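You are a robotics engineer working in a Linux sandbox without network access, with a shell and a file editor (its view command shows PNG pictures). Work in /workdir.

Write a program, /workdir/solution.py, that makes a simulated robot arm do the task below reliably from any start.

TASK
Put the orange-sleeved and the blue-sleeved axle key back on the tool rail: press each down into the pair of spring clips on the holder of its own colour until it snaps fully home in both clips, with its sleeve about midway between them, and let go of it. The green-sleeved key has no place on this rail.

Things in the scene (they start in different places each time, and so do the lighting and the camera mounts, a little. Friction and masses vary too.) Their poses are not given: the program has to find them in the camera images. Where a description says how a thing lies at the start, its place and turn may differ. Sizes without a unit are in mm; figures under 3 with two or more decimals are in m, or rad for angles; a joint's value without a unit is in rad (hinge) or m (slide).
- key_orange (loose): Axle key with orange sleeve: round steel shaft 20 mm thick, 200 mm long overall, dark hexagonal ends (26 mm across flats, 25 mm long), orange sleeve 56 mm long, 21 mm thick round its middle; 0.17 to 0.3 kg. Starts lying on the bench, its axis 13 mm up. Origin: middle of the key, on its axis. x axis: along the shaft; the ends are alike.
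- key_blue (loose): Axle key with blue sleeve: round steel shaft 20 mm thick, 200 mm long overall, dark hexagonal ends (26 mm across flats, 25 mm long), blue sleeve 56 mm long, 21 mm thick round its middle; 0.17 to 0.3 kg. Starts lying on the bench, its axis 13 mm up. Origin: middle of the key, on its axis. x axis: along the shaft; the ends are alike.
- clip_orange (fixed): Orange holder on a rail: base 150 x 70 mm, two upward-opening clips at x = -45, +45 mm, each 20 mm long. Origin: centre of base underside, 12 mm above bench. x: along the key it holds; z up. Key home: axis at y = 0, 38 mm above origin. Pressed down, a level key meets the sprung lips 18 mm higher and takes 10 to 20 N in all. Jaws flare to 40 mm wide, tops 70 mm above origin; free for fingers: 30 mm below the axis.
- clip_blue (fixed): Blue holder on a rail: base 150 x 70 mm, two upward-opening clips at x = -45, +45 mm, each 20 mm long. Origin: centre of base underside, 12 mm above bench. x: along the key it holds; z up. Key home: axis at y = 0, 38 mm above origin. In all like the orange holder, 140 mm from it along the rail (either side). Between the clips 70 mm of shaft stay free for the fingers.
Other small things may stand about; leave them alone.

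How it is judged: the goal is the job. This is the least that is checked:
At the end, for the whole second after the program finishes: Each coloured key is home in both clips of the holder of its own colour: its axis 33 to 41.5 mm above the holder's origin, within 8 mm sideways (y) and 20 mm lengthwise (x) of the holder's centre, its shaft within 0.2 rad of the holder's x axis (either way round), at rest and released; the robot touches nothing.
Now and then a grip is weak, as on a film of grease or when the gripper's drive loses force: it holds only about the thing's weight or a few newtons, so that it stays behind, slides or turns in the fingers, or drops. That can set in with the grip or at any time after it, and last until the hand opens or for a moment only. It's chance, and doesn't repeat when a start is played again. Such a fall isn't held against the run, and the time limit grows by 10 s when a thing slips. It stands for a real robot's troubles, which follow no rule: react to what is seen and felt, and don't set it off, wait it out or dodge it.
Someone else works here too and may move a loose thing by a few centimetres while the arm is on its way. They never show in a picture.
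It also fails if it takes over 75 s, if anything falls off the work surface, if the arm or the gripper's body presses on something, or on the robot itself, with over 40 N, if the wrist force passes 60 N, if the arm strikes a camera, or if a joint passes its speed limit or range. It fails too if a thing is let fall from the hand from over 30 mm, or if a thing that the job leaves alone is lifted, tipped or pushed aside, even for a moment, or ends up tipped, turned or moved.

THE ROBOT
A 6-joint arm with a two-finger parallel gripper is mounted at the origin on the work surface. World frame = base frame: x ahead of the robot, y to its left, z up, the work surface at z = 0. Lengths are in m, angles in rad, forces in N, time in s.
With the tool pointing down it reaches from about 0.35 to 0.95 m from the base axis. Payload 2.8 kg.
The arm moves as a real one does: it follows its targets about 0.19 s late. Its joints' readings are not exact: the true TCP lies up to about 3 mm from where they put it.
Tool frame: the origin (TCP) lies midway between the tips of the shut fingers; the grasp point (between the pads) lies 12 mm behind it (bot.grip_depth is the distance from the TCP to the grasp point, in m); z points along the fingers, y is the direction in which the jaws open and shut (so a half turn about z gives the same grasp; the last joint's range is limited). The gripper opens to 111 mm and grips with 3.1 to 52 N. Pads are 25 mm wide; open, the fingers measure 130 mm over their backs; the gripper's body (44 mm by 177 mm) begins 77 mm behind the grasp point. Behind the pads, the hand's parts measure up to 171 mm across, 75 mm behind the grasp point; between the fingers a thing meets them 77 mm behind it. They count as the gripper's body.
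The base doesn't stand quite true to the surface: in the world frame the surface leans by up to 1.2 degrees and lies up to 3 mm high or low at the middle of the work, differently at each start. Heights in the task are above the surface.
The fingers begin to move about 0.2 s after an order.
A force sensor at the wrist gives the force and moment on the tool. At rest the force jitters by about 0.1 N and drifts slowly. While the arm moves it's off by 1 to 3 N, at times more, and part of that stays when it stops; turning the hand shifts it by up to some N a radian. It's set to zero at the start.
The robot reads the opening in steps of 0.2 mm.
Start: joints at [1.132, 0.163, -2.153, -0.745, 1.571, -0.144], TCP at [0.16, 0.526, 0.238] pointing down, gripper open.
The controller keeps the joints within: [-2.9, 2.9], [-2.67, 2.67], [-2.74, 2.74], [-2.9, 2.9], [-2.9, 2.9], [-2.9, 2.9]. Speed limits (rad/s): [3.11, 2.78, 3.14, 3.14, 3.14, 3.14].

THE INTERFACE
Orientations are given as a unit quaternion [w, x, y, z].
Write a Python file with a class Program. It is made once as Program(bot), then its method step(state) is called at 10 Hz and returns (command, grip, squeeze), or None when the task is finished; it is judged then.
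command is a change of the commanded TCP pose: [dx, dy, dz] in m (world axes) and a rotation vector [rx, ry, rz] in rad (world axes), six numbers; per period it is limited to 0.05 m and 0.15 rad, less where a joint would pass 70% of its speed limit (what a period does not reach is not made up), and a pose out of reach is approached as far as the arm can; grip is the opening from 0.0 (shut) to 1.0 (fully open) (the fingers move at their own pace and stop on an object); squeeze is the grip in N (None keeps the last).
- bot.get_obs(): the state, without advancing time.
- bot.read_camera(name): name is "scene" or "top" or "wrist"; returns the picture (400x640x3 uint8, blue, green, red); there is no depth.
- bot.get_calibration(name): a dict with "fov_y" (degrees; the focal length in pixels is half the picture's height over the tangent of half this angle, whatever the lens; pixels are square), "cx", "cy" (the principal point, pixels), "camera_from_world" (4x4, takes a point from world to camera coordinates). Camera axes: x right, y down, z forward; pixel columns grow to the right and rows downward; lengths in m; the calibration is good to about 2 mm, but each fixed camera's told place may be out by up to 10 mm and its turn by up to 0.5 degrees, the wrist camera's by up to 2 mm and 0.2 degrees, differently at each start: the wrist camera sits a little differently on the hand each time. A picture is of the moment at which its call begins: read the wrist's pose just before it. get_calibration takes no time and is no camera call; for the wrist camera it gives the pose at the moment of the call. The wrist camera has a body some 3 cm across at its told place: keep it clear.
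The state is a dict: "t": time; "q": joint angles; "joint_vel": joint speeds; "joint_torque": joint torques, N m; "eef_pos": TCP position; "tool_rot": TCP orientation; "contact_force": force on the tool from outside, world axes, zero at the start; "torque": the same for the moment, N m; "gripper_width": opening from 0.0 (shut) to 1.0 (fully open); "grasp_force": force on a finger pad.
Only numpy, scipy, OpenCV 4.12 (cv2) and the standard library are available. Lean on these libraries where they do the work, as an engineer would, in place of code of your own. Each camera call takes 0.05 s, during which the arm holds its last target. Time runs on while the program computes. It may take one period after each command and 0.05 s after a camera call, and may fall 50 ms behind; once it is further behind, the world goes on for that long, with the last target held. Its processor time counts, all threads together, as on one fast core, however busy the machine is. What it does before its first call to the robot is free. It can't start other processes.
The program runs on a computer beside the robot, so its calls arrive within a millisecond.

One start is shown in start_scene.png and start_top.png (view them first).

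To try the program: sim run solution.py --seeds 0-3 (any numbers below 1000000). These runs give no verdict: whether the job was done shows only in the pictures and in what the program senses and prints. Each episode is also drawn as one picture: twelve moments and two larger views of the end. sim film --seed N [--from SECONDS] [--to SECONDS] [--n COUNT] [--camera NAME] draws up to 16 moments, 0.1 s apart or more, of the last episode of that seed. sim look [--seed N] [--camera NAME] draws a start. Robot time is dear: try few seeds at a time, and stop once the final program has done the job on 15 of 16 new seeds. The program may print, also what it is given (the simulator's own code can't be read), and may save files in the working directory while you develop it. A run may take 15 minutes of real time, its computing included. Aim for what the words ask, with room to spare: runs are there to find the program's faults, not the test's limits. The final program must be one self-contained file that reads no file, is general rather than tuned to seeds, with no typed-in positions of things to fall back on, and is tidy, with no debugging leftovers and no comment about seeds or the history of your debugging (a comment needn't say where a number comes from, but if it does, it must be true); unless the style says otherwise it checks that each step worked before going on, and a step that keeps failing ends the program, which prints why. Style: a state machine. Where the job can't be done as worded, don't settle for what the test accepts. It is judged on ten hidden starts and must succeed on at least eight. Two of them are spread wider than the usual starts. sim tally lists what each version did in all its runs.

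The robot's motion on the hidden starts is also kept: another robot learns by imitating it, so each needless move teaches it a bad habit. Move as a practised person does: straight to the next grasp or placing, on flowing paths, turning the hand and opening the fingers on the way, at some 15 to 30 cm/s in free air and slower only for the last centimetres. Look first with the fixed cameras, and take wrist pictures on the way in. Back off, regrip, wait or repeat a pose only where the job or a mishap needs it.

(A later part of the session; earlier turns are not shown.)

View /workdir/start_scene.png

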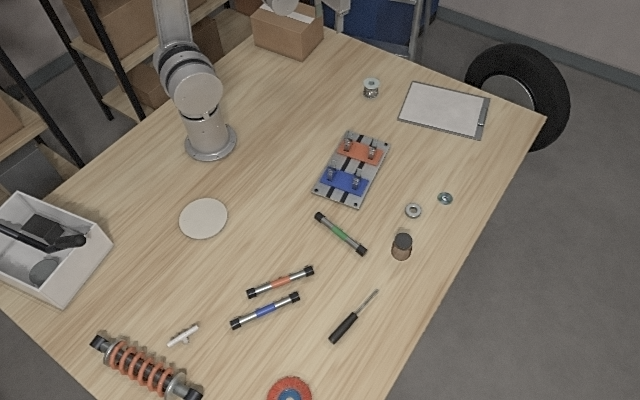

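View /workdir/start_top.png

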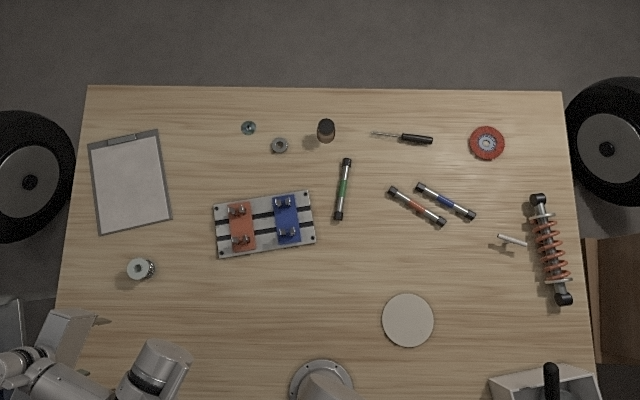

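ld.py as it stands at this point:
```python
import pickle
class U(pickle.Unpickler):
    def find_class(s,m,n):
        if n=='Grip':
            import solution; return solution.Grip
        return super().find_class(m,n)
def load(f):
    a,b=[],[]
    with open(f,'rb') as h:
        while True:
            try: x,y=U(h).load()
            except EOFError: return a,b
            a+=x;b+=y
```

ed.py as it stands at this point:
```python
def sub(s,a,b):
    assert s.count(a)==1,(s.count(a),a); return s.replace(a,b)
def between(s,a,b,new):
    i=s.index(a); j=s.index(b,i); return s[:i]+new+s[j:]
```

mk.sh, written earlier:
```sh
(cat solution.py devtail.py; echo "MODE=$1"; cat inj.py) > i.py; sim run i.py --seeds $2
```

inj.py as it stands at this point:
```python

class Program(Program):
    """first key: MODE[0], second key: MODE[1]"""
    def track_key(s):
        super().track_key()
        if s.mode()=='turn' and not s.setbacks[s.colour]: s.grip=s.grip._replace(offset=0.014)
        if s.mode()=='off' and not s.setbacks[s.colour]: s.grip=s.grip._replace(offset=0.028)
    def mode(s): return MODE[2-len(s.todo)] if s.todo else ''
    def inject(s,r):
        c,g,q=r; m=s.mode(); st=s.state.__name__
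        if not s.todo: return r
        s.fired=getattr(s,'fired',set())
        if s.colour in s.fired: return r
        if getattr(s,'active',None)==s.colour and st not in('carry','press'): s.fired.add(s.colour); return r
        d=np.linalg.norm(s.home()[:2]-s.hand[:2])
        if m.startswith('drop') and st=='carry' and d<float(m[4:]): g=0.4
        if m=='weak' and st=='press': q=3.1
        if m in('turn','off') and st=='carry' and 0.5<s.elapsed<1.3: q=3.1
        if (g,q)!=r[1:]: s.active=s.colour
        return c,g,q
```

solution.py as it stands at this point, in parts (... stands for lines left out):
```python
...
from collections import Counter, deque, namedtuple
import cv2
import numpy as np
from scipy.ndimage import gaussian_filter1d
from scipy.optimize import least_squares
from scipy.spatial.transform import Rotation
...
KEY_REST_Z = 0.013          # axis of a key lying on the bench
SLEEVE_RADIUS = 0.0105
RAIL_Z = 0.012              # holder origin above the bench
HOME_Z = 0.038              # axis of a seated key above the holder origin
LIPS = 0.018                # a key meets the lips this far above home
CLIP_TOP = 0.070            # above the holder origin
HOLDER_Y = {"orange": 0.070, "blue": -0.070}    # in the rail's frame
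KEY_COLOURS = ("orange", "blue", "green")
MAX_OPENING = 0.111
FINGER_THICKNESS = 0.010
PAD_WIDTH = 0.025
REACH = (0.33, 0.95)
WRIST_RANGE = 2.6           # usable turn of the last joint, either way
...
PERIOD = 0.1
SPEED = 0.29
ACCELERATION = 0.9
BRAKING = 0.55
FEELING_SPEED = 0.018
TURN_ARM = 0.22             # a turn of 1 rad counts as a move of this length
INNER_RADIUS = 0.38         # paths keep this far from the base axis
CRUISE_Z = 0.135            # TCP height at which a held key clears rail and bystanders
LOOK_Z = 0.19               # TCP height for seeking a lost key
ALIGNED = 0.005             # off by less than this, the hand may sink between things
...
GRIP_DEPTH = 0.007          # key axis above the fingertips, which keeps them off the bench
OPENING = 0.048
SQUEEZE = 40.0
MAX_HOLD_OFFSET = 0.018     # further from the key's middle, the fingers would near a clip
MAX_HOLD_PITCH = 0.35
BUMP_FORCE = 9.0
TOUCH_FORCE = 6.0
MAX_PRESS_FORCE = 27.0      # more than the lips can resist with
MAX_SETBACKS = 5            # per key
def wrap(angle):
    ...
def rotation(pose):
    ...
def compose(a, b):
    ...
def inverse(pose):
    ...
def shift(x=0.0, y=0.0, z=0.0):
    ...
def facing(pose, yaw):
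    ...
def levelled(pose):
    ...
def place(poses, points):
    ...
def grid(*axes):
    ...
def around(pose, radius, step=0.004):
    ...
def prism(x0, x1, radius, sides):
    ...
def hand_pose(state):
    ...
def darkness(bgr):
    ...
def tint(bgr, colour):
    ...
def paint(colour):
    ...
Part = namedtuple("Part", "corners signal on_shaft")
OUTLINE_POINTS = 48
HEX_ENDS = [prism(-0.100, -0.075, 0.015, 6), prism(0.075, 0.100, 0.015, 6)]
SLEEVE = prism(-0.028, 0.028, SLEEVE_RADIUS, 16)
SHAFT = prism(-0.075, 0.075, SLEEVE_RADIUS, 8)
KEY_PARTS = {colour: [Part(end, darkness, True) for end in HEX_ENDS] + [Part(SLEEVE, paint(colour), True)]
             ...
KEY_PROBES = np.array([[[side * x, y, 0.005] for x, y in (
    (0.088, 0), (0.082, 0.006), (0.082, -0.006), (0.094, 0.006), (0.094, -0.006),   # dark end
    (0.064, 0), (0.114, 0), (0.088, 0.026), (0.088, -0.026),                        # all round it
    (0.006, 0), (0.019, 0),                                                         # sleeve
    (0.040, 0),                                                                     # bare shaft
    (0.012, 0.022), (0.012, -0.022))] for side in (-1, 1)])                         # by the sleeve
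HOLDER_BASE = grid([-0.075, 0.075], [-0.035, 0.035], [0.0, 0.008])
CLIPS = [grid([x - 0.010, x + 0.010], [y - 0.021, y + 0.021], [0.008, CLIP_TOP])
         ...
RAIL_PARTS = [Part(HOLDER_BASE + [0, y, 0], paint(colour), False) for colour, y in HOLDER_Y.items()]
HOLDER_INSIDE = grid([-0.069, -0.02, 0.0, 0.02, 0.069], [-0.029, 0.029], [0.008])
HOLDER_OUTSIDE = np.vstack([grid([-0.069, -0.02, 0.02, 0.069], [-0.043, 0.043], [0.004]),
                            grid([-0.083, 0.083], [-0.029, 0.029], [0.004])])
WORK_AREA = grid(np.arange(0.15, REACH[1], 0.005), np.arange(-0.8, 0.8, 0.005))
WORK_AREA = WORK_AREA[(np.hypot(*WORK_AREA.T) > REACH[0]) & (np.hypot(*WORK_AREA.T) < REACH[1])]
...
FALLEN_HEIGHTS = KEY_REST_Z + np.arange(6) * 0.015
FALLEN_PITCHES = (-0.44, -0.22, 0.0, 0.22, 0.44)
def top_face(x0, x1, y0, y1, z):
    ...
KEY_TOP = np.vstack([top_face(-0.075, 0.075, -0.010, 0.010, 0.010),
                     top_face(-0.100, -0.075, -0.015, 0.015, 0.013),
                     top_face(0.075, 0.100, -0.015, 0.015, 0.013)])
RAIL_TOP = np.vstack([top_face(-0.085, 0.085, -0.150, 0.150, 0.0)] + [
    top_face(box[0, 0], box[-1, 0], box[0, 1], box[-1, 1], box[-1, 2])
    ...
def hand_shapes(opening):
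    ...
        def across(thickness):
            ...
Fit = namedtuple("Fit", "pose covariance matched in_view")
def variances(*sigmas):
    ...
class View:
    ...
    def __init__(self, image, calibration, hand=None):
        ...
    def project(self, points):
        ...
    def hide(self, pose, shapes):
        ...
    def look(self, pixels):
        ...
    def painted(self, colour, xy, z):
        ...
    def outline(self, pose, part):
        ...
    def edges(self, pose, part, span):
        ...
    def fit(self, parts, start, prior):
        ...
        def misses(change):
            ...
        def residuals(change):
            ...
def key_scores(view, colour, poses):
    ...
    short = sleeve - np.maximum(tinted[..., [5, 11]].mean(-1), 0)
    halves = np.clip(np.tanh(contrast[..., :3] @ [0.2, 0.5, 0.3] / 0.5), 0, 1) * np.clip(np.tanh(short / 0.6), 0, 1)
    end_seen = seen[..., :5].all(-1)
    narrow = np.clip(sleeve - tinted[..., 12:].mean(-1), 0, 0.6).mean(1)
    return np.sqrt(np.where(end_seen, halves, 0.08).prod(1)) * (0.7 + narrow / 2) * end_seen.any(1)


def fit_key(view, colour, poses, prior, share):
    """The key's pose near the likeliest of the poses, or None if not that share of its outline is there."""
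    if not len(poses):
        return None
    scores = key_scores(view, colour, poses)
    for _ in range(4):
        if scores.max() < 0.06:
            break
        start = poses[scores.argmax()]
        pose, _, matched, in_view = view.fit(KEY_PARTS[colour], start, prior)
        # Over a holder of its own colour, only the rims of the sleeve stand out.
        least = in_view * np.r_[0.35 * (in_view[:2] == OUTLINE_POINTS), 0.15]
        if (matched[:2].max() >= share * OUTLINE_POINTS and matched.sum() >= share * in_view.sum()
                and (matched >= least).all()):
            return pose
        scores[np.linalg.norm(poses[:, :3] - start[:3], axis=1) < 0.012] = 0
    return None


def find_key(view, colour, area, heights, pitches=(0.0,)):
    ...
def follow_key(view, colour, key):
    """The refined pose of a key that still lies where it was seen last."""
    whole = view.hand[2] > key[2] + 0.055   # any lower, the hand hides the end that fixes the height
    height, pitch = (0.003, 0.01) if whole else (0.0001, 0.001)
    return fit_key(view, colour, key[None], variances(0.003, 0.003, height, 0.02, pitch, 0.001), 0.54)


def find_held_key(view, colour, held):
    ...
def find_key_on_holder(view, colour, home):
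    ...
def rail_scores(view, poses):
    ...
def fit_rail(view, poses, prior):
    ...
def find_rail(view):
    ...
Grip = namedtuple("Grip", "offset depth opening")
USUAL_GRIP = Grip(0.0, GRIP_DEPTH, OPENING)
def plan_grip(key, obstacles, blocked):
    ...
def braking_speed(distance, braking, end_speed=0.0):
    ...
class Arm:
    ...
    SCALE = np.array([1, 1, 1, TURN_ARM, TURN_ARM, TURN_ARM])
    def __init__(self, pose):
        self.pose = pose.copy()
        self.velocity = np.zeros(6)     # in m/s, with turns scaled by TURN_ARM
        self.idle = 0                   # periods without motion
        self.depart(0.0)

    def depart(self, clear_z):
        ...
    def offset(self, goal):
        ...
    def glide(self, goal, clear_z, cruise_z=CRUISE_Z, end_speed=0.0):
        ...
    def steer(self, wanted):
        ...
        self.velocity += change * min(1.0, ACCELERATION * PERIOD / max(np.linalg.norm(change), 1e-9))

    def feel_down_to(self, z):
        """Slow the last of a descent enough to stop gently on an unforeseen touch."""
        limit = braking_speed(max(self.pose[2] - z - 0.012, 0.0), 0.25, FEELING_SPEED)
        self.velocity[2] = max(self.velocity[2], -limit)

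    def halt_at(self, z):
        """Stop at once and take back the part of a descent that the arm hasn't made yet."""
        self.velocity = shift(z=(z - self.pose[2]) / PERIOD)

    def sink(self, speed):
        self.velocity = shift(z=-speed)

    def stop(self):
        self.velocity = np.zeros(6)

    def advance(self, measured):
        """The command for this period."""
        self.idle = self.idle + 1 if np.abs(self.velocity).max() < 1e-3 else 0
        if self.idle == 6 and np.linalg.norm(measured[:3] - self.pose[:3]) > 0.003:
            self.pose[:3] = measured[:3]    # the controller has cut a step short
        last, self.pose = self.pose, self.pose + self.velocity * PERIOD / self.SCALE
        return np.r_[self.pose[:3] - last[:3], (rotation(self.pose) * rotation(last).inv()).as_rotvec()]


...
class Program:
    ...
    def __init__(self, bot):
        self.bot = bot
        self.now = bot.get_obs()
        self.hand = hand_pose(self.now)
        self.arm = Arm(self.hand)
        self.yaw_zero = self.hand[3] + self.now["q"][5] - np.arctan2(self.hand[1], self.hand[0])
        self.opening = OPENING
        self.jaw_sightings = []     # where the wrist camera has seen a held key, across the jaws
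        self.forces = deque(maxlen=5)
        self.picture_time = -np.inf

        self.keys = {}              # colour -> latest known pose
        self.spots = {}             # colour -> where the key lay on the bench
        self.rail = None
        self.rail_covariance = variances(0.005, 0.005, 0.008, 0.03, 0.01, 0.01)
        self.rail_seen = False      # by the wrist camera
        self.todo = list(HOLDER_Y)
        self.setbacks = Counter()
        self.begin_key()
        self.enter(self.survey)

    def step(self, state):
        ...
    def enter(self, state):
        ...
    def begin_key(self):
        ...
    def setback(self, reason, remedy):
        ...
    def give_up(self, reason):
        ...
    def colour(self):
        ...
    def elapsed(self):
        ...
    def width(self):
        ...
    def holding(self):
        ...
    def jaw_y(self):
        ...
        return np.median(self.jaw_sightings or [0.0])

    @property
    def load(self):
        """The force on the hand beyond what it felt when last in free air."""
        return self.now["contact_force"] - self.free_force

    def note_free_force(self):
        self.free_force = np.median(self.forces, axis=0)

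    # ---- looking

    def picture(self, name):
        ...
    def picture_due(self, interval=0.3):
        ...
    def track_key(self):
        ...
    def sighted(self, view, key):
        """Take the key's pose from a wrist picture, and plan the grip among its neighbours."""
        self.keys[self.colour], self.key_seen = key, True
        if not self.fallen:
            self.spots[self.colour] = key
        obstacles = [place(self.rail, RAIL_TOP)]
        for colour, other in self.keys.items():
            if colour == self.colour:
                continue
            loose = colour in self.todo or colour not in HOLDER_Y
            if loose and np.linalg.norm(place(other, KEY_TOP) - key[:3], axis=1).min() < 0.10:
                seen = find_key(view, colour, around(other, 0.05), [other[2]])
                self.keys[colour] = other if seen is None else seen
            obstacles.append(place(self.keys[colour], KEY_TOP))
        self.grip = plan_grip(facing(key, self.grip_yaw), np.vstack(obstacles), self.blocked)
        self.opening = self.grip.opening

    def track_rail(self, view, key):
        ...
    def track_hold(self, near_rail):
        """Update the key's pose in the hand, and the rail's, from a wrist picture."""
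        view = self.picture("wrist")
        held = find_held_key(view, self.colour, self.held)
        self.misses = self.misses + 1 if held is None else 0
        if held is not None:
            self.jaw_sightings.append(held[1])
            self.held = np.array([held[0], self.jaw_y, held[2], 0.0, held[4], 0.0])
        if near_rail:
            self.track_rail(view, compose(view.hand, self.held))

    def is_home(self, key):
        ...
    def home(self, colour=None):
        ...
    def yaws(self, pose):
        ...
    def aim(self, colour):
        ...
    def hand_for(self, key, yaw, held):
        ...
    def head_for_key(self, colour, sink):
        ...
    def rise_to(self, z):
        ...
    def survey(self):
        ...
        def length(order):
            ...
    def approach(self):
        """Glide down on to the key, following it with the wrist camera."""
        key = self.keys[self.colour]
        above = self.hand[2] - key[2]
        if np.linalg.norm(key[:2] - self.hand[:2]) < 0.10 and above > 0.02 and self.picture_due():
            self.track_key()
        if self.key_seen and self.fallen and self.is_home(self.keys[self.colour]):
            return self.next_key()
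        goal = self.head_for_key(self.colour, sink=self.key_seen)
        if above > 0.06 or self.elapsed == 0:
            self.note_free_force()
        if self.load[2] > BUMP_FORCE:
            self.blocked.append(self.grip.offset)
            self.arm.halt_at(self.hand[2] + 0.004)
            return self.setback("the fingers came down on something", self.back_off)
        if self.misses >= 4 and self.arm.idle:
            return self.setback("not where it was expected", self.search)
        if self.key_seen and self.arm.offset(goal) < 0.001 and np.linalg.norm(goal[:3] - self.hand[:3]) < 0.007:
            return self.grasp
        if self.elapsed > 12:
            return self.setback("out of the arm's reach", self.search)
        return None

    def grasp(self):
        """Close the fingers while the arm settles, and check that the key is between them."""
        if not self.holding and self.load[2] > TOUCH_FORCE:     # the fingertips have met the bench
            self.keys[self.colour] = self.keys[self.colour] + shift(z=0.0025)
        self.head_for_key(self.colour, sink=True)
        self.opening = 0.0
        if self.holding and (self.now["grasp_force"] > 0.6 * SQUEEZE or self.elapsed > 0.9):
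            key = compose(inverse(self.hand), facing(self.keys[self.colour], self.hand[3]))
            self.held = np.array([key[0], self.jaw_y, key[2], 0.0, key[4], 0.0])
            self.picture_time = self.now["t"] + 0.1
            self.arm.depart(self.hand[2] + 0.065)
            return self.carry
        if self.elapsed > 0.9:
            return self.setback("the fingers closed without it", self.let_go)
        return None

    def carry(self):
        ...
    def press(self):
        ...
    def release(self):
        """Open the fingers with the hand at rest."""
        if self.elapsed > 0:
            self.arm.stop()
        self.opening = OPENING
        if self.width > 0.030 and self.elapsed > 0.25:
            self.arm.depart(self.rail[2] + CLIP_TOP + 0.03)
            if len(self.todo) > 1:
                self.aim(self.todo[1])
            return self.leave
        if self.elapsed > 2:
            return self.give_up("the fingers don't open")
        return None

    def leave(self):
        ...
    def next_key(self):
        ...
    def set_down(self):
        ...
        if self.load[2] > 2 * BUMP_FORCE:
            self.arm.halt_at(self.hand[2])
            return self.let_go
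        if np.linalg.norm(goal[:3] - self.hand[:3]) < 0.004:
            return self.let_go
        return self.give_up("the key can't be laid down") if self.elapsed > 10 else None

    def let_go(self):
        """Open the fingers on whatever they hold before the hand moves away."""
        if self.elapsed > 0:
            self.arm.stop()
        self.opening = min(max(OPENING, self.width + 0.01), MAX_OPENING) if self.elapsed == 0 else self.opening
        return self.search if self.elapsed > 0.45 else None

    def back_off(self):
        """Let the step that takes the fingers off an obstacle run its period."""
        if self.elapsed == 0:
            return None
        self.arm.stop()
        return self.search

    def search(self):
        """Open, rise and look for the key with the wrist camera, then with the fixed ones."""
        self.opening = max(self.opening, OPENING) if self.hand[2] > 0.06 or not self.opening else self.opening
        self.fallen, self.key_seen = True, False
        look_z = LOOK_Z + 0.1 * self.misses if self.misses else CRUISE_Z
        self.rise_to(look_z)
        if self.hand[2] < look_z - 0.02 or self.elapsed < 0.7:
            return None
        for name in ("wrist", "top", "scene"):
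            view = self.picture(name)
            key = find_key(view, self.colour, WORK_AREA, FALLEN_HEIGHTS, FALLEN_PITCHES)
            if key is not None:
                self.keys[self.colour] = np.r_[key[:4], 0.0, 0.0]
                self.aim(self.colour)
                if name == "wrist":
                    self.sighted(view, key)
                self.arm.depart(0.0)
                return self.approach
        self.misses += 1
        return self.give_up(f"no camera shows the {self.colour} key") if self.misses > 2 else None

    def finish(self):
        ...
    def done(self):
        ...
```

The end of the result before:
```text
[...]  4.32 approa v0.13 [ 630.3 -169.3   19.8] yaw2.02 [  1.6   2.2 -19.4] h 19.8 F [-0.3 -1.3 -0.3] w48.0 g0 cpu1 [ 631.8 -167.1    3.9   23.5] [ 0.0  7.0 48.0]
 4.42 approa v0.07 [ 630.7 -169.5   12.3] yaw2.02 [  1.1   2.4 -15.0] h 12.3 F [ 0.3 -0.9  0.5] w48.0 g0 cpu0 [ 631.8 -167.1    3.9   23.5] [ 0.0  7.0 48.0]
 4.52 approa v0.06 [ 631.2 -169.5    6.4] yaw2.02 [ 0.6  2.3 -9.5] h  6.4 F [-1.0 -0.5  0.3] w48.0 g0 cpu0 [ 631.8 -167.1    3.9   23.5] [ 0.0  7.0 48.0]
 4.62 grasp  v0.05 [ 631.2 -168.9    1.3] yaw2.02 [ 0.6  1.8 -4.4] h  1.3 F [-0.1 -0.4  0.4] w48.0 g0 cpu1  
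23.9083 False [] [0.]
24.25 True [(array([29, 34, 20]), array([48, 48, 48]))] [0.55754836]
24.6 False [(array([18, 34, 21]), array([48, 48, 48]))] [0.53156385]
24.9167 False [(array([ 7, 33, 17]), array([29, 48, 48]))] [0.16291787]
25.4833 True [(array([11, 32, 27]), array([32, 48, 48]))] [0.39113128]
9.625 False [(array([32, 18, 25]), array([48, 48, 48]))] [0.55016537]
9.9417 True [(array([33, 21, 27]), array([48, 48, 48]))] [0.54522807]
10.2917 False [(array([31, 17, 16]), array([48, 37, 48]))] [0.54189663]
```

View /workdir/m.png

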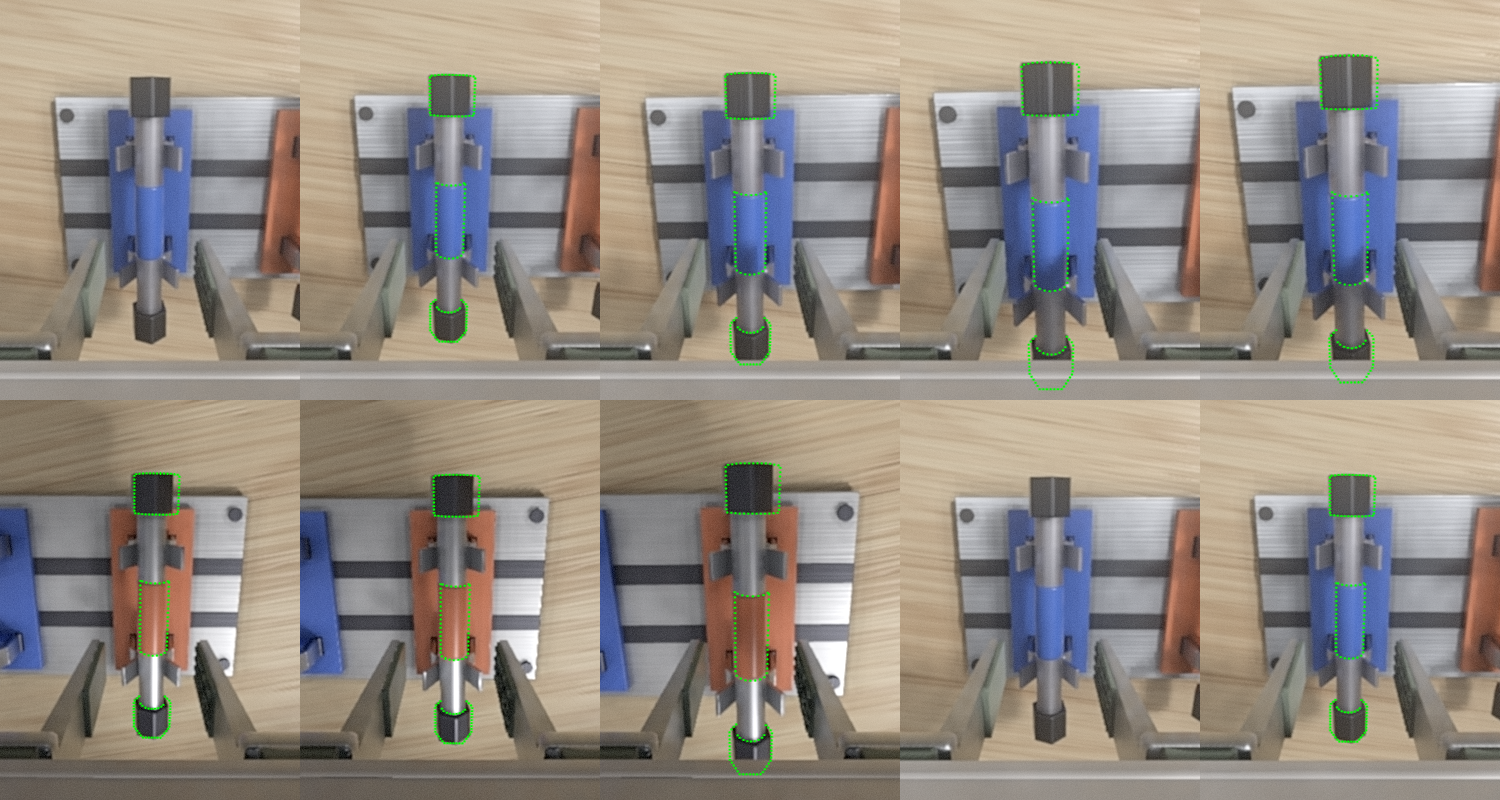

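```bash
cd /workdir; cat > t8.py <<'E'
from ld import load
import glob
from solution import *
np.set_printoptions(precision=1,suppress=True,linewidth=200)
for f in sorted(glob.glob('data/r_*')):
    log,pics=load(f); est=[]
    T=np.array([l['st']['t'] for l in log]); P=np.array([l['st']['eef_pos'] for l in log])
    for i,p in enumerate(pics[:-1]):
        t=p['obs']['t']
        if p['state'] in('search','leave'): est=[]
        if p['state']=='approach':
            v=View(p['img'],p['cal'],hand_pose(p['obs'])); v.hide(v.hand,hand_shapes(p['obs']['gripper_width']*.111))
            k=pics[i+1]['keys'][p['colour']]; r=v.fit(KEY_PARTS[p['colour']],k,variances(.005,.005,.005,.03,.015,.001))
            j=np.abs(T-t).argmin(); vel=(P[j+1]-P[j-1])/(T[j+1]-T[j-1]) if j+1<len(T) else np.zeros(3)
            if r.in_view.min()==48 and r.matched.sum()>100: est.append((r.pose,vel))
        if p['state']=='carry' and est and i>3 and pics[i-1]['state']=='carry':
            g0=[l for j,l in enumerate(log) if l['state']=='carry' and log[j-1]['state']=='grasp' and l['st']['t']<t][-1]
            h=hand_pose(g0['st']); ref=compose(h,pics[i+1]['held'])
            print(f[-9:],p['colour'][0],f"yaw {h[3]:.1f}",*[f"e{(e[:3]-ref[:3])*1e3} v{vv*100} |" for e,vv in est]); est=[]
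E
python3 t8.py
```

```text
05827.pkl b yaw 1.7 e[-0.1 -2.1  4.7] v[  2.5 -13.2 -12.1] | e[ 0.1 -1.7  4.9] v[  0.3  -1.2 -16. ] |
05827.pkl o yaw -0.7 e[-0.3 -0.5 -1. ] v[ -1.2  -0.9 -16.4] |
49501.pkl b yaw -0.9 e[-1.  -1.  -1.3] v[  4.1  -9.1 -12.2] | e[-1.1 -0.9 -1.2] v[  0.1  -0.5 -15.1] |
49501.pkl o yaw 0.9 e[-1.6 -1.5 -5.3] v[-3.3 -9.9 -9.6] | e[-1.4 -1.2 -4.7] v[ -1.5   1.1 -13.2] |
84466.pkl b yaw 0.3 e[-0.5 -1.1 -0.9] v[  0.8  -1.4 -14.6] |
84466.pkl o yaw -1.5 e[-0.3 -0.3 -1.1] v[  1.9  -3.7 -14.7] |
63795.pkl b yaw 2.0 e[-0.1 -0.6 -1.6] v[ 1.7 -0.4 -9.3] | e[-0.4 -0.3 -1.4] v[ -0.4   0.1 -15.5] |
63795.pkl o yaw -0.7 e[-0.5 -1.7 -1.5] v[  4.2 -10.4 -11.8] | e[-0.5 -1.  -1.5] v[ -0.1  -1.  -15.6] |
41438.pkl b yaw -0.3 e[-0.9 -2.5 -0.7] v[  8.9 -13.1  -9.2] | e[-0.6 -2.3 -0.3] v[  1.5  -2.4 -14.8] |
41438.pkl o yaw 1.7 e[-2.1 -1.6 -2.3] v[  0.2 -20.3   0.2] | e[-1.4 -1.4 -2. ] v[ -0.8 -11.6 -10.6] | e[-1.2 -0.6 -0.5] v[ -0.2  -1.6 -15.4] |
37568.pkl o yaw 1.6 e[ 0.1 -1.5 -4.4] v[ 1.9 -0.8 -9.3] | e[ 0.  -1.4 -4. ] v[ -0.4   0.2 -15.7] |
37568.pkl b yaw -0.1 e[-0.3 -0.4 -1.1] v[  0.   -0.8 -15.2] |
37568.pkl b yaw 0.1 e[ 0.1  0.2 -1. ] v[  0.   -0.5 -10.3] |
77637.pkl o yaw 0.4 e[-0.  -0.3  0.8] v[  0.6  -0.7 -15.1] |
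77637.pkl o yaw 0.4 e[-0.9 -0.4 -0.5] v[-3.  -2.5 -7.9] | e[-0.8 -0.3 -0.5] v[ -0.6   0.2 -15.7] |
77637.pkl b yaw -0.6 e[-0.7 -1.5  0.2] v[ 11.1  -3.  -11.3] | e[-0.8 -1.3 -0.5] v[  1.5  -0.5 -14.7] |
42303.pkl b yaw 1.8 e[ 1.3 -2.9 -5.2] v[ 10.2 -21.7  -5.8] | e[ 0.6 -0.9 -2.1] v[  3.8  -9.6 -12.7] | e[ 0.4 -0.4 -1.4] v[ -0.5   0.1 -15.3] |
42303.pkl b yaw 1.8 e[ 0.  -0.6 -1.6] v[-0.   0.4  2. ] | e[ 0.  -0.6 -1.6] v[ -2.7   9.8 -12.1] | e[-0.2 -0.5 -1.1] v[ -1.    0.8 -15.1] |
42303.pkl o yaw 1.3 e[-1.1 -2.3 -4.6] v[ -3.7 -13.2  -8.9] | e[-0.6 -0.8 -1.7] v[ -1.2  -3.  -14.8] |
63738.pkl o yaw -1.0 e[-0.8 -2.7 -3.2] v[  5. -13. -10.] | e[-0.5 -0.9 -2.5] v[  1.1  -1.6 -14.8] | e[-0.4 -0.6 -1.8] v[ -0.3   0.2 -11.3] |
63738.pkl b yaw 1.3 e[ 0.  -1.  -2.9] v[  1.4  -2.8 -14.6] |
70728.pkl b yaw -1.0 e[-1.9 -1.7 -0.4] v[  4.7  -9.7 -12. ] | e[-1.8 -1.4 -0.9] v[  0.5  -0.7 -15. ] |
70728.pkl o yaw -0.5 e[-0.1 -0.3 -0.4] v[ -0.3  -1.  -15.1] |
73848.pkl o yaw -0.6 e[ 0.7  0.3 -1.6] v[ -0.   -2.7 -14.2] |
73848.pkl b yaw 0.7 e[-1.  -0.8 -2.1] v[ -6.  -11.1 -10.8] | e[-0.5  0.2 -1.3] v[ -0.4  -0.3 -15. ] |
02018.pkl o yaw 1.0 e[ 0.3 -1.3 -1.3] v[  6.9  -2.7 -13.4] | e[-0.3 -0.9 -1.5] v[ -0.1   0.  -14.7] |
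02018.pkl b yaw 0.3 e[-0.1 -0.5 -1.8] v[ -0.3  -0.8 -14.7] |
65787.pkl b yaw 1.4 e[ 0.1 -0.7 -1.7] v[ 5.  -8.3 -9.2] | e[ 0.2 -0.5 -1.9] v[ -0.   -2.3 -14.1] |
65787.pkl o yaw -0.3 e[-0.4 -0.7 -1.9] v[ -3.6 -10.3 -11.8] | e[-0.3 -0.4 -1.4] v[ -1.   -0.3 -15.5] |
34758.pkl b yaw 1.3 e[ 1.5 -3.6 -7.5] v[  1.1 -11.9 -11.3] | e[ 1.6 -2.5 -5.1] v[  0.1  -0.9 -15.1] |
34758.pkl o yaw 0.1 e[ 0.1 -0.5 -1.3] v[ -3.2  -5.  -14.6] |
98214.pkl b yaw 1.3 e[-1.2 -3.5 -8.2] v[  0.6 -14.9  -9.9] | e[-1.1 -2.  -5.2] v[ -0.2  -2.  -15.1] |
98214.pkl o yaw 0.1 e[ 0.1 -0.5 -1.3] v[ -3.2  -5.  -14.6] |
02453.pkl o yaw -1.0 e[-0.9 -2.7 -2.7] v[  3.  -13.8 -10. ] | e[-0.5 -1.  -2.3] v[  0.7  -1.7 -15. ] |
02453.pkl b yaw 1.3 e[-0.2 -0.7 -2.9] v[  1.1  -2.  -14.8] |
02453.pkl b yaw 1.3 e[ 0.6 -1.9 -2.2] v[ -0.3  -6.6 -10.4] | e[ 0.1 -0.5 -2.5] v[ -0.4  -0.5 -15.1] |
21851.pkl o yaw 0.9 e[-0.2 -1.1 -1.7] v[  1.2 -11.4 -11. ] | e[-0.1 -0.6 -0.9] v[  0.2  -1.6 -10.6] |
21851.pkl b yaw -1.4 e[-0.7 -0.8 -0.7] v[  0.7 -11.6  -9.9] | e[-0.5 -0.4 -0.9] v[ -0.2  -2.4 -15.2] |
53558.pkl o yaw 2.0 e[ 3.7 -4.5 -7.4] v[  6.5 -14.3 -10.2] | e[ 2.  -0.3 -4.4] v[  0.7  -2.  -15.2] |
53558.pkl o yaw -1.1 e[-0.  -1.4 -3.8] v[ 4.1 -9.2 -9. ] | e[-0.2 -0.  -4.7] v[  0.9  -2.2 -15.1] |
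53558.pkl b yaw 0.7 e[-1.  -2.6 -3.6] v[ -1.4 -12.3 -10.6] | e[-0.4 -0.5 -3.4] v[ -0.3  -0.7 -15.2] |
```

```bash
cd /workdir; python3 - <<'E'
from ed import *
s=open('solution.py').read()
s=sub(s,"def fit_key(",'''def fit_key_outline(view, colour, start, prior):
    """Fit a key from start, and if its ends match poorly, also rolled from flat to corner or back."""
    fit = view.fit(KEY_PARTS[colour], start, prior)
    if fit.matched[:2].sum() < 0.7 * fit.in_view[:2].sum():
        rolled = view.fit(KEY_PARTS[colour], np.r_[start[:5], np.pi / 6 - abs(start[5])], prior)
        if rolled.matched.sum() > 1.15 * fit.matched.sum():
            return rolled
    return fit


def fit_key(''')
s=sub(s,"in_view = view.fit(KEY_PARTS[colour], start, prior)","in_view = fit_key_outline(view, colour, start, prior)")
s=sub(s,"pitch, 0.001), 0.54)","pitch, 0.001), 0.5)")
s=sub(s,"np.array([held[0], self.jaw_y, held[2], 0.0, held[4], 0.0])","self.between_jaws(held)")
s=sub(s,'''            key = compose(inverse(self.hand), facing(self.keys[self.colour], self.hand[3]))
            self.held = np.array([key[0], self.jaw_y, key[2], 0.0, key[4], 0.0])
''','''            self.held = self.between_jaws(compose(inverse(self.hand), facing(self.keys[self.colour], self.hand[3])))
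''')
s=sub(s,"    def note_free_force(self):",'''    def between_jaws(self, pose):
        """A key's pose in the hand, centred and squared as the shut jaws have it."""
        return np.array([pose[0], self.jaw_y, pose[2], 0.0, pose[4], pose[5]])

    def note_free_force(self):''')
s=sub(s,"plan_grip(facing(key, self.grip_yaw),","plan_grip(facing(np.r_[key[:5], 0.0], self.grip_yaw),")
s=between(s,"    def halt_at(self, z):","    def sink(",'''    def halt_at(self, z):
        """Stop at once and take back the part of a descent that the arm hasn't made yet."""
        self.stop()
        self.recoil = z - self.pose[2]

''')
s=sub(s,"        self.idle = 0  ","        self.recoil = 0.0               # a rise to be made in the next period\n        self.idle = 0  ")
s=sub(s,"self.pose + self.velocity * PERIOD / self.SCALE\n","self.pose + self.velocity * PERIOD / self.SCALE + shift(z=self.recoil)\n        self.recoil = 0.0\n")
s=between(s,"    def let_go(self):","    def search(self):",'''    def let_go(self):
        """Open the fingers on whatever they hold before the hand moves away."""
        self.arm.stop()
        if self.elapsed == 0:
            self.opening = max(self.grip.opening, self.width + 0.01)
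        return self.search if self.elapsed > 0.45 else None

''')
s=sub(s,"self.back_off)","self.search)")
s=sub(s,'''        if self.elapsed > 0:
            self.arm.stop()
        self.opening = OPENING
''','''        self.opening = OPENING
''')
s=sub(s,"        self.opening = max(self.opening, OPENING) if self.hand[2] > 0.06 or not self.opening else self.opening\n","        self.opening = OPENING if self.hand[2] > 0.06 else max(self.opening, self.grip.opening)\n")
open('solution.py','w').write(s)
t=open('inj.py').read()
t=t.replace("    def mode(s)","""    def hand_for(s,key,yaw,held):
        g=super().hand_for(key,yaw,held)
        if s.mode().startswith('pitch') and s.state in (s.approach,s.grasp) and not s.setbacks[s.colour]: g[4]+=float(s.mode()[5:]); g[2]+=0.002
        return g
    def grasp(s):
        r=super().grasp()
        if r==s.carry and s.mode().startswith('pitch'): s.held[4]=0
        return r
    def mode(s)""")
open('inj.py','w').write(t)
E
bash mk.sh "('pitch0.25','pitch-0.13')" 16-16;  bash mk.sh "('drop0.03','pitch0.45')" 17-17
cat > t9.py <<'E'
from ld import load
import glob,numpy as np
for f in sorted(glob.glob('data/r_*'))[5:]:
    log,pics=load(f); s=''
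    for i,p in enumerate(pics[:-1]):
        if p['state']=='carry' and np.linalg.norm(p['rail'][:2]-p['obs']['eef_pos'][:2])<0.2: s+='+' if not np.allclose(p['rail'],pics[i+1]['rail']) else '.'
        elif s and s[-1]!=' ': s+=' '
    print(f[-9:],s)
E
python3 t9.py
```

```text
seed 16: ran (19.67 s, 0.17 s of it while the program computed)
  peaks (forces smoothed over 0.04 s; joint_speed as a share of its limit): {'wrist_N': 26.57, 'joint_speed': 0.42}; upsets: ['key_orange was moved 20 mm at 2.9 s']
  printed:
    data/r_1799219394227795292.pkl
       seat h=-1.7 peak=16 held=[  -0.7    1.     5.5 -207. ] F=[-10.  -1.  16.]
       home error [ 2.2  0.1 -1.8  1.2 20.6] snapped True
    9.5 s, blue key: home
       seat h=0.8 peak=14 held=[  0.8   1.    5.5 175. ] F=[-9. -1.  8.]
       home error [ 0.5  0.5 -0.1 -1.3 23.7] snapped True
    17.9 s, orange key: home
    survey@0.0 approach@0.0 grasp@4.4 carry@4.9 press@7.0 release@8.5 leave@8.9 approach@9.5 grasp@12.0 carry@12.5 press@15.7 release@17.0 leave@17.4 finish@17.9 done@18.4
seed 16 drawn, picture: /workdir/pics/film_34_16.png
1 run
seed 17: ran (30.99 s, 0.74 s of it while the program computed)
  peaks (forces smoothed over 0.04 s; joint_speed as a share of its limit): {'wrist_N': 29.17, 'joint_speed': 0.4}
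  printed:
    data/r_1799219436071662760.pkl
    7.4 s, orange key: slipped out of the fingers
       seat h=-0.7 peak=16 held=[-0.   1.1  6.3  7. ] F=[-9.  0. 16.]
       home error [-0.5  0.5 -0.8 -1.3 -3.5] snapped True
    12.8 s, orange key: home
    16.7 s, blue key: sits badly in the fingers
       seat h=-1.6 peak=19 held=[ 0.6  1.1  8.  13.2] F=[-6.  4.  8.]
       home error [-0.1 -0.1 -1.3 -4.9 -6.1] snapped True
    29.3 s, blue key: home
    survey@0.0 approach@0.0 grasp@4.6 carry@5.1 search@7.4 approach@8.1 grasp@9.9 carry@10.4 press@10.5 release@11.8 leave@12.2 approach@12.8 grasp@15.4 carry@15.9 set_down@16.7 let_go@20.2 search@20.7 approach@21.5 grasp@23.2 carry@23.7 press@26.9 release@28.3 leave@28.7 finish@29.3 done@29.7
seed 17 drawn, picture: /workdir/pics/film_35_17.png
1 run
37568.pkl +++ .+ ++++
77637.pkl + +++ .++. 
42303.pkl .+ .++++ .+++ 
63738.pkl +++ .++++
70728.pkl ++++ .+++
73848.pkl +.++ ++++
02018.pkl ++++ .+++
65787.pkl +++ .+++
34758.pkl +++ .+++
98214.pkl +++ .+++
02453.pkl ++ . .++++
21851.pkl ++ ++++ .++ 
53558.pkl ++ +++ .++ 
95292.pkl ++++ ++++
62760.pkl +++ .++++
```

```bash
cd /workdir; sed -n '/^class Arm/,$p' solution.py; awk 'length>120{print FILENAME": "FNR" "length}' solution.py; python3 -m pyflakes solution.py 2>&1 | head
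```

```text
class Arm:
    """The commanded hand pose, steered along smooth arcs to goals that may change on the way."""

    SCALE = np.array([1, 1, 1, TURN_ARM, TURN_ARM, TURN_ARM])

    def __init__(self, pose):
        self.pose = pose.copy()
        self.velocity = np.zeros(6)     # in m/s, with turns scaled by TURN_ARM
        self.recoil = 0.0               # a rise to be made in the next period
        self.idle = 0                   # periods without motion
        self.depart(0.0)

    def depart(self, clear_z):
        """Begin a move that goes straight up to about clear_z before it goes sideways."""
        self.clear_z, self.start_z, self.length = clear_z, self.pose[2], None

    def offset(self, goal):
        """How far the hand, or the end of a key in it, is from being right above the goal."""
        error = goal - self.pose
        return max(np.hypot(*error[:2]), 0.1 * np.linalg.norm(error[3:]))

    def glide(self, goal, clear_z, cruise_z=CRUISE_Z, end_speed=0.0):
        """Steer in an arc that peaks at cruise_z and comes straight down from clear_z."""
        offset = self.offset(goal)
        self.length = self.length or max(offset, 0.1)
        if self.pose[2] >= self.clear_z:
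            self.clear_z = 0.0
        if offset < ALIGNED:
            height, free = goal[2], 1.0
        else:
            cruise_z = max(cruise_z, clear_z)
            height = np.interp(offset, [ALIGNED, 0.025, 0.08, self.length],
                               [clear_z, (clear_z + cruise_z) / 2, cruise_z, max(cruise_z, self.start_z)])
            height = max(height, self.clear_z + 0.01)
            free = np.clip((self.pose[2] - max(self.clear_z, clear_z - 0.01)) / 0.02 + 1, 0, 1)
        wanted = (goal - self.pose) * self.SCALE
        wanted[2] = 0.0
        distance = np.linalg.norm(wanted)
        wanted *= free * min(SPEED, braking_speed(distance, BRAKING)) / max(distance, 1e-9)
        # Swing round the base rather than cut through where the arm can't fold any further.
        radius = np.hypot(*self.pose[:2])
        room = max(radius - min(INNER_RADIUS, np.hypot(*goal[:2]) - 0.002), 0.0)
        excess = -wanted[:2] @ self.pose[:2] / radius - braking_speed(room, BRAKING)
        wanted[:2] += max(excess, 0.0) * self.pose[:2] / radius
        rise = height - self.pose[2]
        if rise > 0:
            wanted[2] = min(0.22, braking_speed(rise, BRAKING))
        else:
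            wanted[2] = -min(0.17, braking_speed(-rise, 0.25, end_speed if offset < ALIGNED else 0.0))
        self.steer(wanted * min(1.0, SPEED / max(np.linalg.norm(wanted), 1e-9)))

    def steer(self, wanted):
        change = wanted - self.velocity
        self.velocity += change * min(1.0, ACCELERATION * PERIOD / max(np.linalg.norm(change), 1e-9))

    def feel_down_to(self, z):
        """Slow the last of a descent enough to stop gently on an unforeseen touch."""
        limit = braking_speed(max(self.pose[2] - z - 0.012, 0.0), 0.25, FEELING_SPEED)
        self.velocity[2] = max(self.velocity[2], -limit)

    def halt_at(self, z):
        """Stop at once and take back the part of a descent that the arm hasn't made yet."""
        self.stop()
        self.recoil = z - self.pose[2]

    def sink(self, speed):
        self.velocity = shift(z=-speed)

    def stop(self):
        self.velocity = np.zeros(6)

    def advance(self, measured):
        """The command for this period."""
        self.idle = self.idle + 1 if np.abs(self.velocity).max() < 1e-3 else 0
        if self.idle == 6 and np.linalg.norm(measured[:3] - self.pose[:3]) > 0.003:
            self.pose[:3] = measured[:3]    # the controller has cut a step short
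        last, self.pose = self.pose, self.pose + self.velocity * PERIOD / self.SCALE + shift(z=self.recoil)
        self.recoil = 0.0
        return np.r_[self.pose[:3] - last[:3], (rotation(self.pose) * rotation(last).inv()).as_rotvec()]


# ---------------------------------------------------------------- the state machine

class Program:
    """survey -> approach -> grasp -> carry -> press -> release -> leave, per key, then finish.

    A missed, lost or unseated key leads to search, and a badly held one to set_down, from
    where the key is approached afresh. Each state is a method, run once a period, that steers
    the arm and returns the next state, or None to stay.
    """

    def __init__(self, bot):
        self.bot = bot
        self.now = bot.get_obs()
        self.hand = hand_pose(self.now)
        self.arm = Arm(self.hand)
        self.yaw_zero = self.hand[3] + self.now["q"][5] - np.arctan2(self.hand[1], self.hand[0])
        self.opening = OPENING
        self.jaw_sightings = []     # where the wrist camera has seen a held key, across the jaws
        self.forces = deque(maxlen=5)
        self.picture_time = -np.inf

        self.keys = {}              # colour -> latest known pose
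        self.spots = {}             # colour -> where the key lay on the bench
        self.rail = None
        self.rail_covariance = variances(0.005, 0.005, 0.008, 0.03, 0.01, 0.01)
        self.rail_seen = False      # by the wrist camera
        self.todo = list(HOLDER_Y)
        self.setbacks = Counter()
        self.begin_key()
        self.enter(self.survey)

    def step(self, state):
        self.now, self.hand = state, hand_pose(state)
        self.forces.append(state["contact_force"])
        following = self.state()
        while following is not None:
            self.enter(following)
            following = self.state()
        if self.state == self.done:
            return None
        return self.arm.advance(self.hand), self.opening / MAX_OPENING, SQUEEZE

    # ---- bookkeeping

    def enter(self, state):
        self.state, self.since, self.misses = state, self.now["t"], 0

    def begin_key(self):
        self.key_seen = False       # by the wrist camera, where it lies now
        self.fallen = False         # it may lie anywhere, at any height
        self.blocked = []

    def setback(self, reason, remedy):
        """Note a step that didn't work, and give the state that deals with it."""
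        print(f"{self.now['t']:.1f} s, {self.colour} key: {reason}")
        self.setbacks[self.colour] += 1
        if self.setbacks[self.colour] > MAX_SETBACKS:
            return self.give_up(f"too many setbacks with the {self.colour} key")
        return remedy

    def give_up(self, reason):
        print(f"Giving up: {reason}.")
        return self.done

    @property
    def colour(self):
        return self.todo[0]

    @property
    def elapsed(self):
        return self.now["t"] - self.since

    @property
    def width(self):
        return self.now["gripper_width"] * MAX_OPENING

    @property
    def holding(self):
        return 0.014 < self.width < 0.033

    @property
    def jaw_y(self):
        """Where the middle between the jaws appears to the wrist camera."""
        return np.median(self.jaw_sightings or [0.0])

    @property
    def load(self):
        """The force on the hand beyond what it felt when last in free air."""
        return self.now["contact_force"] - self.free_force

    def between_jaws(self, pose):
        """A key's pose in the hand, centred and squared as the shut jaws have it."""
        return np.array([pose[0], self.jaw_y, pose[2], 0.0, pose[4], pose[5]])

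    def note_free_force(self):
        self.free_force = np.median(self.forces, axis=0)

    # ---- looking

    def picture(self, name):
        state = self.bot.get_obs()
        calibration = self.bot.get_calibration(name)
        image = self.bot.read_camera(name)
        if name != "wrist":
            return View(image, calibration)
        self.picture_time = state["t"]
        view = View(image, calibration, hand_pose(state))
        view.hide(view.hand, hand_shapes(state["gripper_width"] * MAX_OPENING))
        return view

    def picture_due(self, interval=0.3):
        return self.now["t"] - self.picture_time > interval

    def track_key(self):
        """Update the key to be gripped from a wrist picture."""
        view, old = self.picture("wrist"), self.keys[self.colour]
        new = follow_key(view, self.colour, old) if self.key_seen else None
        if new is None and self.fallen:
            new = find_key(view, self.colour, around(old, 0.08, 0.006), FALLEN_HEIGHTS, FALLEN_PITCHES)
        elif new is None:
            new = find_key(view, self.colour, around(old, 0.09), [old[2]])
        if new is None:
            self.misses += 1
            self.key_seen = self.key_seen and self.misses < 2
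        else:
            self.misses = 0
            self.sighted(view, new)

    def sighted(self, view, key):
        """Take the key's pose from a wrist picture, and plan the grip among its neighbours."""
        self.keys[self.colour], self.key_seen = key, True
        if not self.fallen:
            self.spots[self.colour] = key
        obstacles = [place(self.rail, RAIL_TOP)]
        for colour, other in self.keys.items():
            if colour == self.colour:
                continue
            loose = colour in self.todo or colour not in HOLDER_Y
            if loose and np.linalg.norm(place(other, KEY_TOP) - key[:3], axis=1).min() < 0.10:
                seen = find_key(view, colour, around(other, 0.05), [other[2]])
                self.keys[colour] = other if seen is None else seen
            obstacles.append(place(self.keys[colour], KEY_TOP))
        self.grip = plan_grip(facing(np.r_[key[:5], 0.0], self.grip_yaw), np.vstack(obstacles), self.blocked)
        self.opening = self.grip.opening

    def track_rail(self, view, key):
        """Add a wrist picture, in which the current key is at pose key, to what is known of the rail."""
        for pose in {**self.keys, self.colour: key}.values():
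            view.hide(pose, HEX_ENDS + [SHAFT])
        xy = self.rail[None, :2] if self.rail_seen else around(self.rail, 0.032)
        fit = fit_rail(view, np.c_[xy, np.tile(self.rail[2:], (len(xy), 1))], self.rail_covariance)
        if fit is not None:
            self.rail, self.rail_seen = fit.pose, True
            # The arm's readings err a little differently at the next picture.
            self.rail_covariance = fit.covariance + variances(0.001, 0.001, 0.0003, 0.003, 0.001, 0.001)

    def track_hold(self, near_rail):
        """Update the key's pose in the hand, and the rail's, from a wrist picture."""
        view = self.picture("wrist")
        held = find_held_key(view, self.colour, self.held)
        self.misses = self.misses + 1 if held is None else 0
        if held is not None:
            self.jaw_sightings.append(held[1])
            self.held = self.between_jaws(held)
        if near_rail:
            self.track_rail(view, compose(view.hand, self.held))

    def is_home(self, key):
        error = facing(compose(inverse(self.home()), key), 0.0)
        return error[2] < 0.005 and (np.abs(error[:5]) < [0.014, 0.005, 0.009, 0.08, 0.09]).all()

    # ---- goals

    def home(self, colour=None):
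        return compose(self.rail, shift(0, HOLDER_Y[colour or self.colour], HOME_Z))

    def yaws(self, pose):
        """The hand yaws along a thing's axis that the last joint can reach there."""
        middle = np.arctan2(pose[1], pose[0]) + self.yaw_zero
        both = middle + wrap(pose[3] + np.array([0, np.pi]) - middle)
        return both[np.abs(both - middle) < WRIST_RANGE]

    def aim(self, colour):
        """Choose the way round to grip and seat a key that turns the hand least."""
        pairs = grid(self.yaws(self.keys[colour]), self.yaws(self.home(colour)))
        turns = np.abs(pairs[:, 0] - self.arm.pose[3]) + 1.2 * np.abs(pairs[:, 1] - pairs[:, 0])
        self.grip_yaw, self.seat_yaw = pairs[turns.argmin()]
        self.grip = USUAL_GRIP

    def hand_for(self, key, yaw, held):
        """The hand pose that puts a key, lying at held in the hand, at the pose key."""
        return facing(compose(levelled(facing(key, yaw)), inverse(levelled(held))), yaw)

    def head_for_key(self, colour, sink):
        """Steer towards a key: down on to it, or to where the wrist camera sees all of it."""
        key = compose(facing(self.keys[colour], self.grip_yaw), shift(x=self.grip.offset))
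        goal = self.hand_for(key, self.grip_yaw, shift(0, self.jaw_y, self.grip.depth))
        clear_z = key[2] + 0.035
        if np.linalg.norm(key[:2] - self.rail[:2]) < 0.17:
            clear_z = max(clear_z, self.rail[2] + CLIP_TOP + 0.015)
        if not sink:
            goal[2] = clear_z = max(key[2] + 0.08, clear_z)
        self.arm.glide(goal, clear_z)
        if sink and self.fallen:
            self.arm.feel_down_to(goal[2])
        return goal

    def rise_to(self, z):
        self.arm.steer(shift(z=min(0.22, braking_speed(max(z - self.arm.pose[2], 0.0), BRAKING))))

    # ---- states

    def survey(self):
        """Find the rail and the keys with the fixed cameras, and take the shorter round."""
        for name in ("top", "scene", "top", "scene"):
            view = self.picture(name)
            for colour in KEY_COLOURS:
                key = None if colour in self.keys else find_key(view, colour, WORK_AREA, [KEY_REST_Z])
                if key is not None:
                    self.keys[colour] = self.spots[colour] = key
            if self.rail is None:
                self.rail = find_rail(view)
            missing = [f"the {c} key" for c in self.todo if c not in self.keys] + ["the rail"] * (self.rail is None)
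            if not missing:
                break
        else:
            return self.give_up(f"the fixed cameras don't show {' or '.join(missing)}")

        def length(order):
            stops = [self.hand] + [pose for c in order for pose in (self.keys[c], self.home(c))]
            return np.linalg.norm(np.diff(np.array(stops)[:, :2], axis=0), axis=1).sum()

        self.todo = min(self.todo, self.todo[::-1], key=length)
        self.aim(self.colour)
        return self.approach

    def approach(self):
        """Glide down on to the key, following it with the wrist camera."""
        key = self.keys[self.colour]
        above = self.hand[2] - key[2]
        if np.linalg.norm(key[:2] - self.hand[:2]) < 0.10 and above > 0.02 and self.picture_due():
            self.track_key()
        if self.key_seen and self.fallen and self.is_home(self.keys[self.colour]):
            return self.next_key()
        goal = self.head_for_key(self.colour, sink=self.key_seen)
        if above > 0.06 or self.elapsed == 0:
            self.note_free_force()
        if self.load[2] > BUMP_FORCE:
            self.blocked.append(self.grip.offset)
            self.arm.halt_at(self.hand[2] + 0.004)
            return self.setback("the fingers came down on something", self.search)
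        if self.misses >= 4 and self.arm.idle:
            return self.setback("not where it was expected", self.search)
        if self.key_seen and self.arm.offset(goal) < 0.001 and np.linalg.norm(goal[:3] - self.hand[:3]) < 0.007:
            return self.grasp
        if self.elapsed > 12:
            return self.setback("out of the arm's reach", self.search)
        return None

    def grasp(self):
        """Close the fingers while the arm settles, and check that the key is between them."""
        if not self.holding and self.load[2] > TOUCH_FORCE:     # the fingertips have met the bench
            self.keys[self.colour] = self.keys[self.colour] + shift(z=0.0025)
        self.head_for_key(self.colour, sink=True)
        self.opening = 0.0
        if self.holding and (self.now["grasp_force"] > 0.6 * SQUEEZE or self.elapsed > 0.9):
            self.held = self.between_jaws(compose(inverse(self.hand), facing(self.keys[self.colour], self.hand[3])))
            self.picture_time = self.now["t"] + 0.1
            self.arm.depart(self.hand[2] + 0.065)
            return self.carry
        if self.elapsed > 0.9:
            return self.setback("the fingers closed without it", self.let_go)
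        return None

    def carry(self):
        """Take the key to just above the lips, watching the hold and refining the rail."""
        if not self.holding:
            return self.setback("slipped out of the fingers", self.search)
        home = self.home()
        near_rail = np.linalg.norm(home[:2] - self.hand[:2]) < 0.13
        if self.picture_due(0.3 if near_rail or self.misses else 0.6) and self.hand[2] > 0.03:
            self.track_hold(near_rail)
            home = self.home()
        if self.misses >= 3 or abs(self.held[0]) > MAX_HOLD_OFFSET or abs(self.held[4]) > MAX_HOLD_PITCH:
            self.arm.depart(CRUISE_Z)
            return self.setback("sits badly in the fingers", self.set_down)

        goal = self.hand_for(home + shift(z=LIPS + 0.008), self.seat_yaw, self.held)
        droop = 0.1 * abs(levelled(self.held)[4])
        clear_z = self.rail[2] + CLIP_TOP + 0.018 + droop
        ready = self.rail_seen and self.misses < 2
        if not ready:
            goal[2] = min(max(goal[2], self.arm.pose[2]), clear_z + 0.02)
        self.arm.glide(goal, clear_z, CRUISE_Z + droop, end_speed=0.032 if ready else 0.0)
        if ready and self.arm.offset(goal) < 0.002 and self.arm.pose[2] < goal[2] + 0.003:
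            self.note_free_force()
            self.seat_z = goal[2] - LIPS - 0.008
            self.peak, self.snapped = 0.0, False
            return self.press
        if self.elapsed > 9:
            return self.setback("its holder can't be made out or reached", self.set_down)
        return None

    def press(self):
        """Push the key down until the lips' resistance has come and gone and the seat is felt."""
        height, force = self.hand[2] - self.seat_z, self.load[2]
        self.peak = max(self.peak, force)
        self.snapped = self.snapped or (self.peak > TOUCH_FORCE and force < min(0.4 * self.peak, 4.0))
        seated = self.snapped and height < 0.005 and force > TOUCH_FORCE
        sliding = not self.snapped and height < 0.002 and max(force, 0.7 * self.peak) < 1.4 * TOUCH_FORCE
        if seated or sliding or force > MAX_PRESS_FORCE or height < -0.012 or self.elapsed > 5:
            self.snapped = seated
            self.arm.halt_at(self.hand[2])
            return self.release
        self.arm.sink(0.032 if self.arm.pose[2] > self.seat_z + 0.007 else 0.014)
        return None

    def release(self):
        """Open the fingers with the hand at rest."""
        self.opening = OPENING
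        if self.width > 0.030 and self.elapsed > 0.25:
            self.arm.depart(self.rail[2] + CLIP_TOP + 0.03)
            if len(self.todo) > 1:
                self.aim(self.todo[1])
            return self.leave
        if self.elapsed > 2:
            return self.give_up("the fingers don't open")
        return None

    def leave(self):
        """Rise, on the way to the next key if this one snapped in, and see that it is home."""
        home = self.home()
        if self.snapped and len(self.todo) > 1 and not self.misses:
            self.head_for_key(self.todo[1], sink=False)
        else:
            self.rise_to(home[2] + 0.085)
        if self.hand[2] < home[2] + 0.05 or not self.picture_due(0.1):
            return None
        view = self.picture("wrist")
        key = find_key_on_holder(view, self.colour, home)
        if key is None:
            self.misses += 1
            return self.setback("not seen on its holder", self.search) if self.misses >= 3 else None
        self.keys[self.colour] = key
        self.track_rail(view, key)
        if self.is_home(key):
            return self.next_key()
        self.fallen = self.key_seen = True
        self.aim(self.colour)
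        self.arm.depart(0.0)
        return self.setback("not home in both clips", self.approach)

    def next_key(self):
        print(f"{self.now['t']:.1f} s, {self.colour} key: home")
        self.todo.pop(0)
        if not self.todo:
            return self.finish
        self.begin_key()
        self.aim(self.colour)
        return self.approach

    def set_down(self):
        """Lay a badly held key back where it came from, so as to grip it anew."""
        if not self.holding:
            return self.search
        spot = self.spots[self.colour]
        goal = self.hand_for(spot, self.grip_yaw, shift(*self.held[:3]))
        droop = 0.07 if self.misses else 0.1 * abs(np.sin(self.held[4]))
        self.arm.glide(goal, spot[2] + 0.05 + droop, CRUISE_Z + droop)
        self.arm.feel_down_to(goal[2] + droop / 2)
        if self.elapsed == 0:
            self.note_free_force()
        if self.load[2] > 2 * BUMP_FORCE:
            self.arm.halt_at(self.hand[2])
            return self.let_go
        if np.linalg.norm(goal[:3] - self.hand[:3]) < 0.004:
            return self.let_go
        return self.give_up("the key can't be laid down") if self.elapsed > 10 else None

    def let_go(self):
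        """Open the fingers on whatever they hold before the hand moves away."""
        self.arm.stop()
        if self.elapsed == 0:
            self.opening = max(self.grip.opening, self.width + 0.01)
        return self.search if self.elapsed > 0.45 else None

    def search(self):
        """Open, rise and look for the key with the wrist camera, then with the fixed ones."""
        self.opening = OPENING if self.hand[2] > 0.06 else max(self.opening, self.grip.opening)
        self.fallen, self.key_seen = True, False
        look_z = LOOK_Z + 0.1 * self.misses if self.misses else CRUISE_Z
        self.rise_to(look_z)
        if self.hand[2] < look_z - 0.02 or self.elapsed < 0.7:
            return None
        for name in ("wrist", "top", "scene"):
            view = self.picture(name)
            key = find_key(view, self.colour, WORK_AREA, FALLEN_HEIGHTS, FALLEN_PITCHES)
            if key is not None:
                self.keys[self.colour] = np.r_[key[:4], 0.0, 0.0]
                self.aim(self.colour)
                if name == "wrist":
                    self.sighted(view, key)
                self.arm.depart(0.0)
                return self.approach
        self.misses += 1
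        return self.give_up(f"no camera shows the {self.colour} key") if self.misses > 2 else None

    def finish(self):
        """Come to rest above the rail."""
        self.rise_to(self.rail[2] + HOME_Z + 0.085)
        return self.done if self.arm.idle >= 2 else None

    def done(self):
        return None
```

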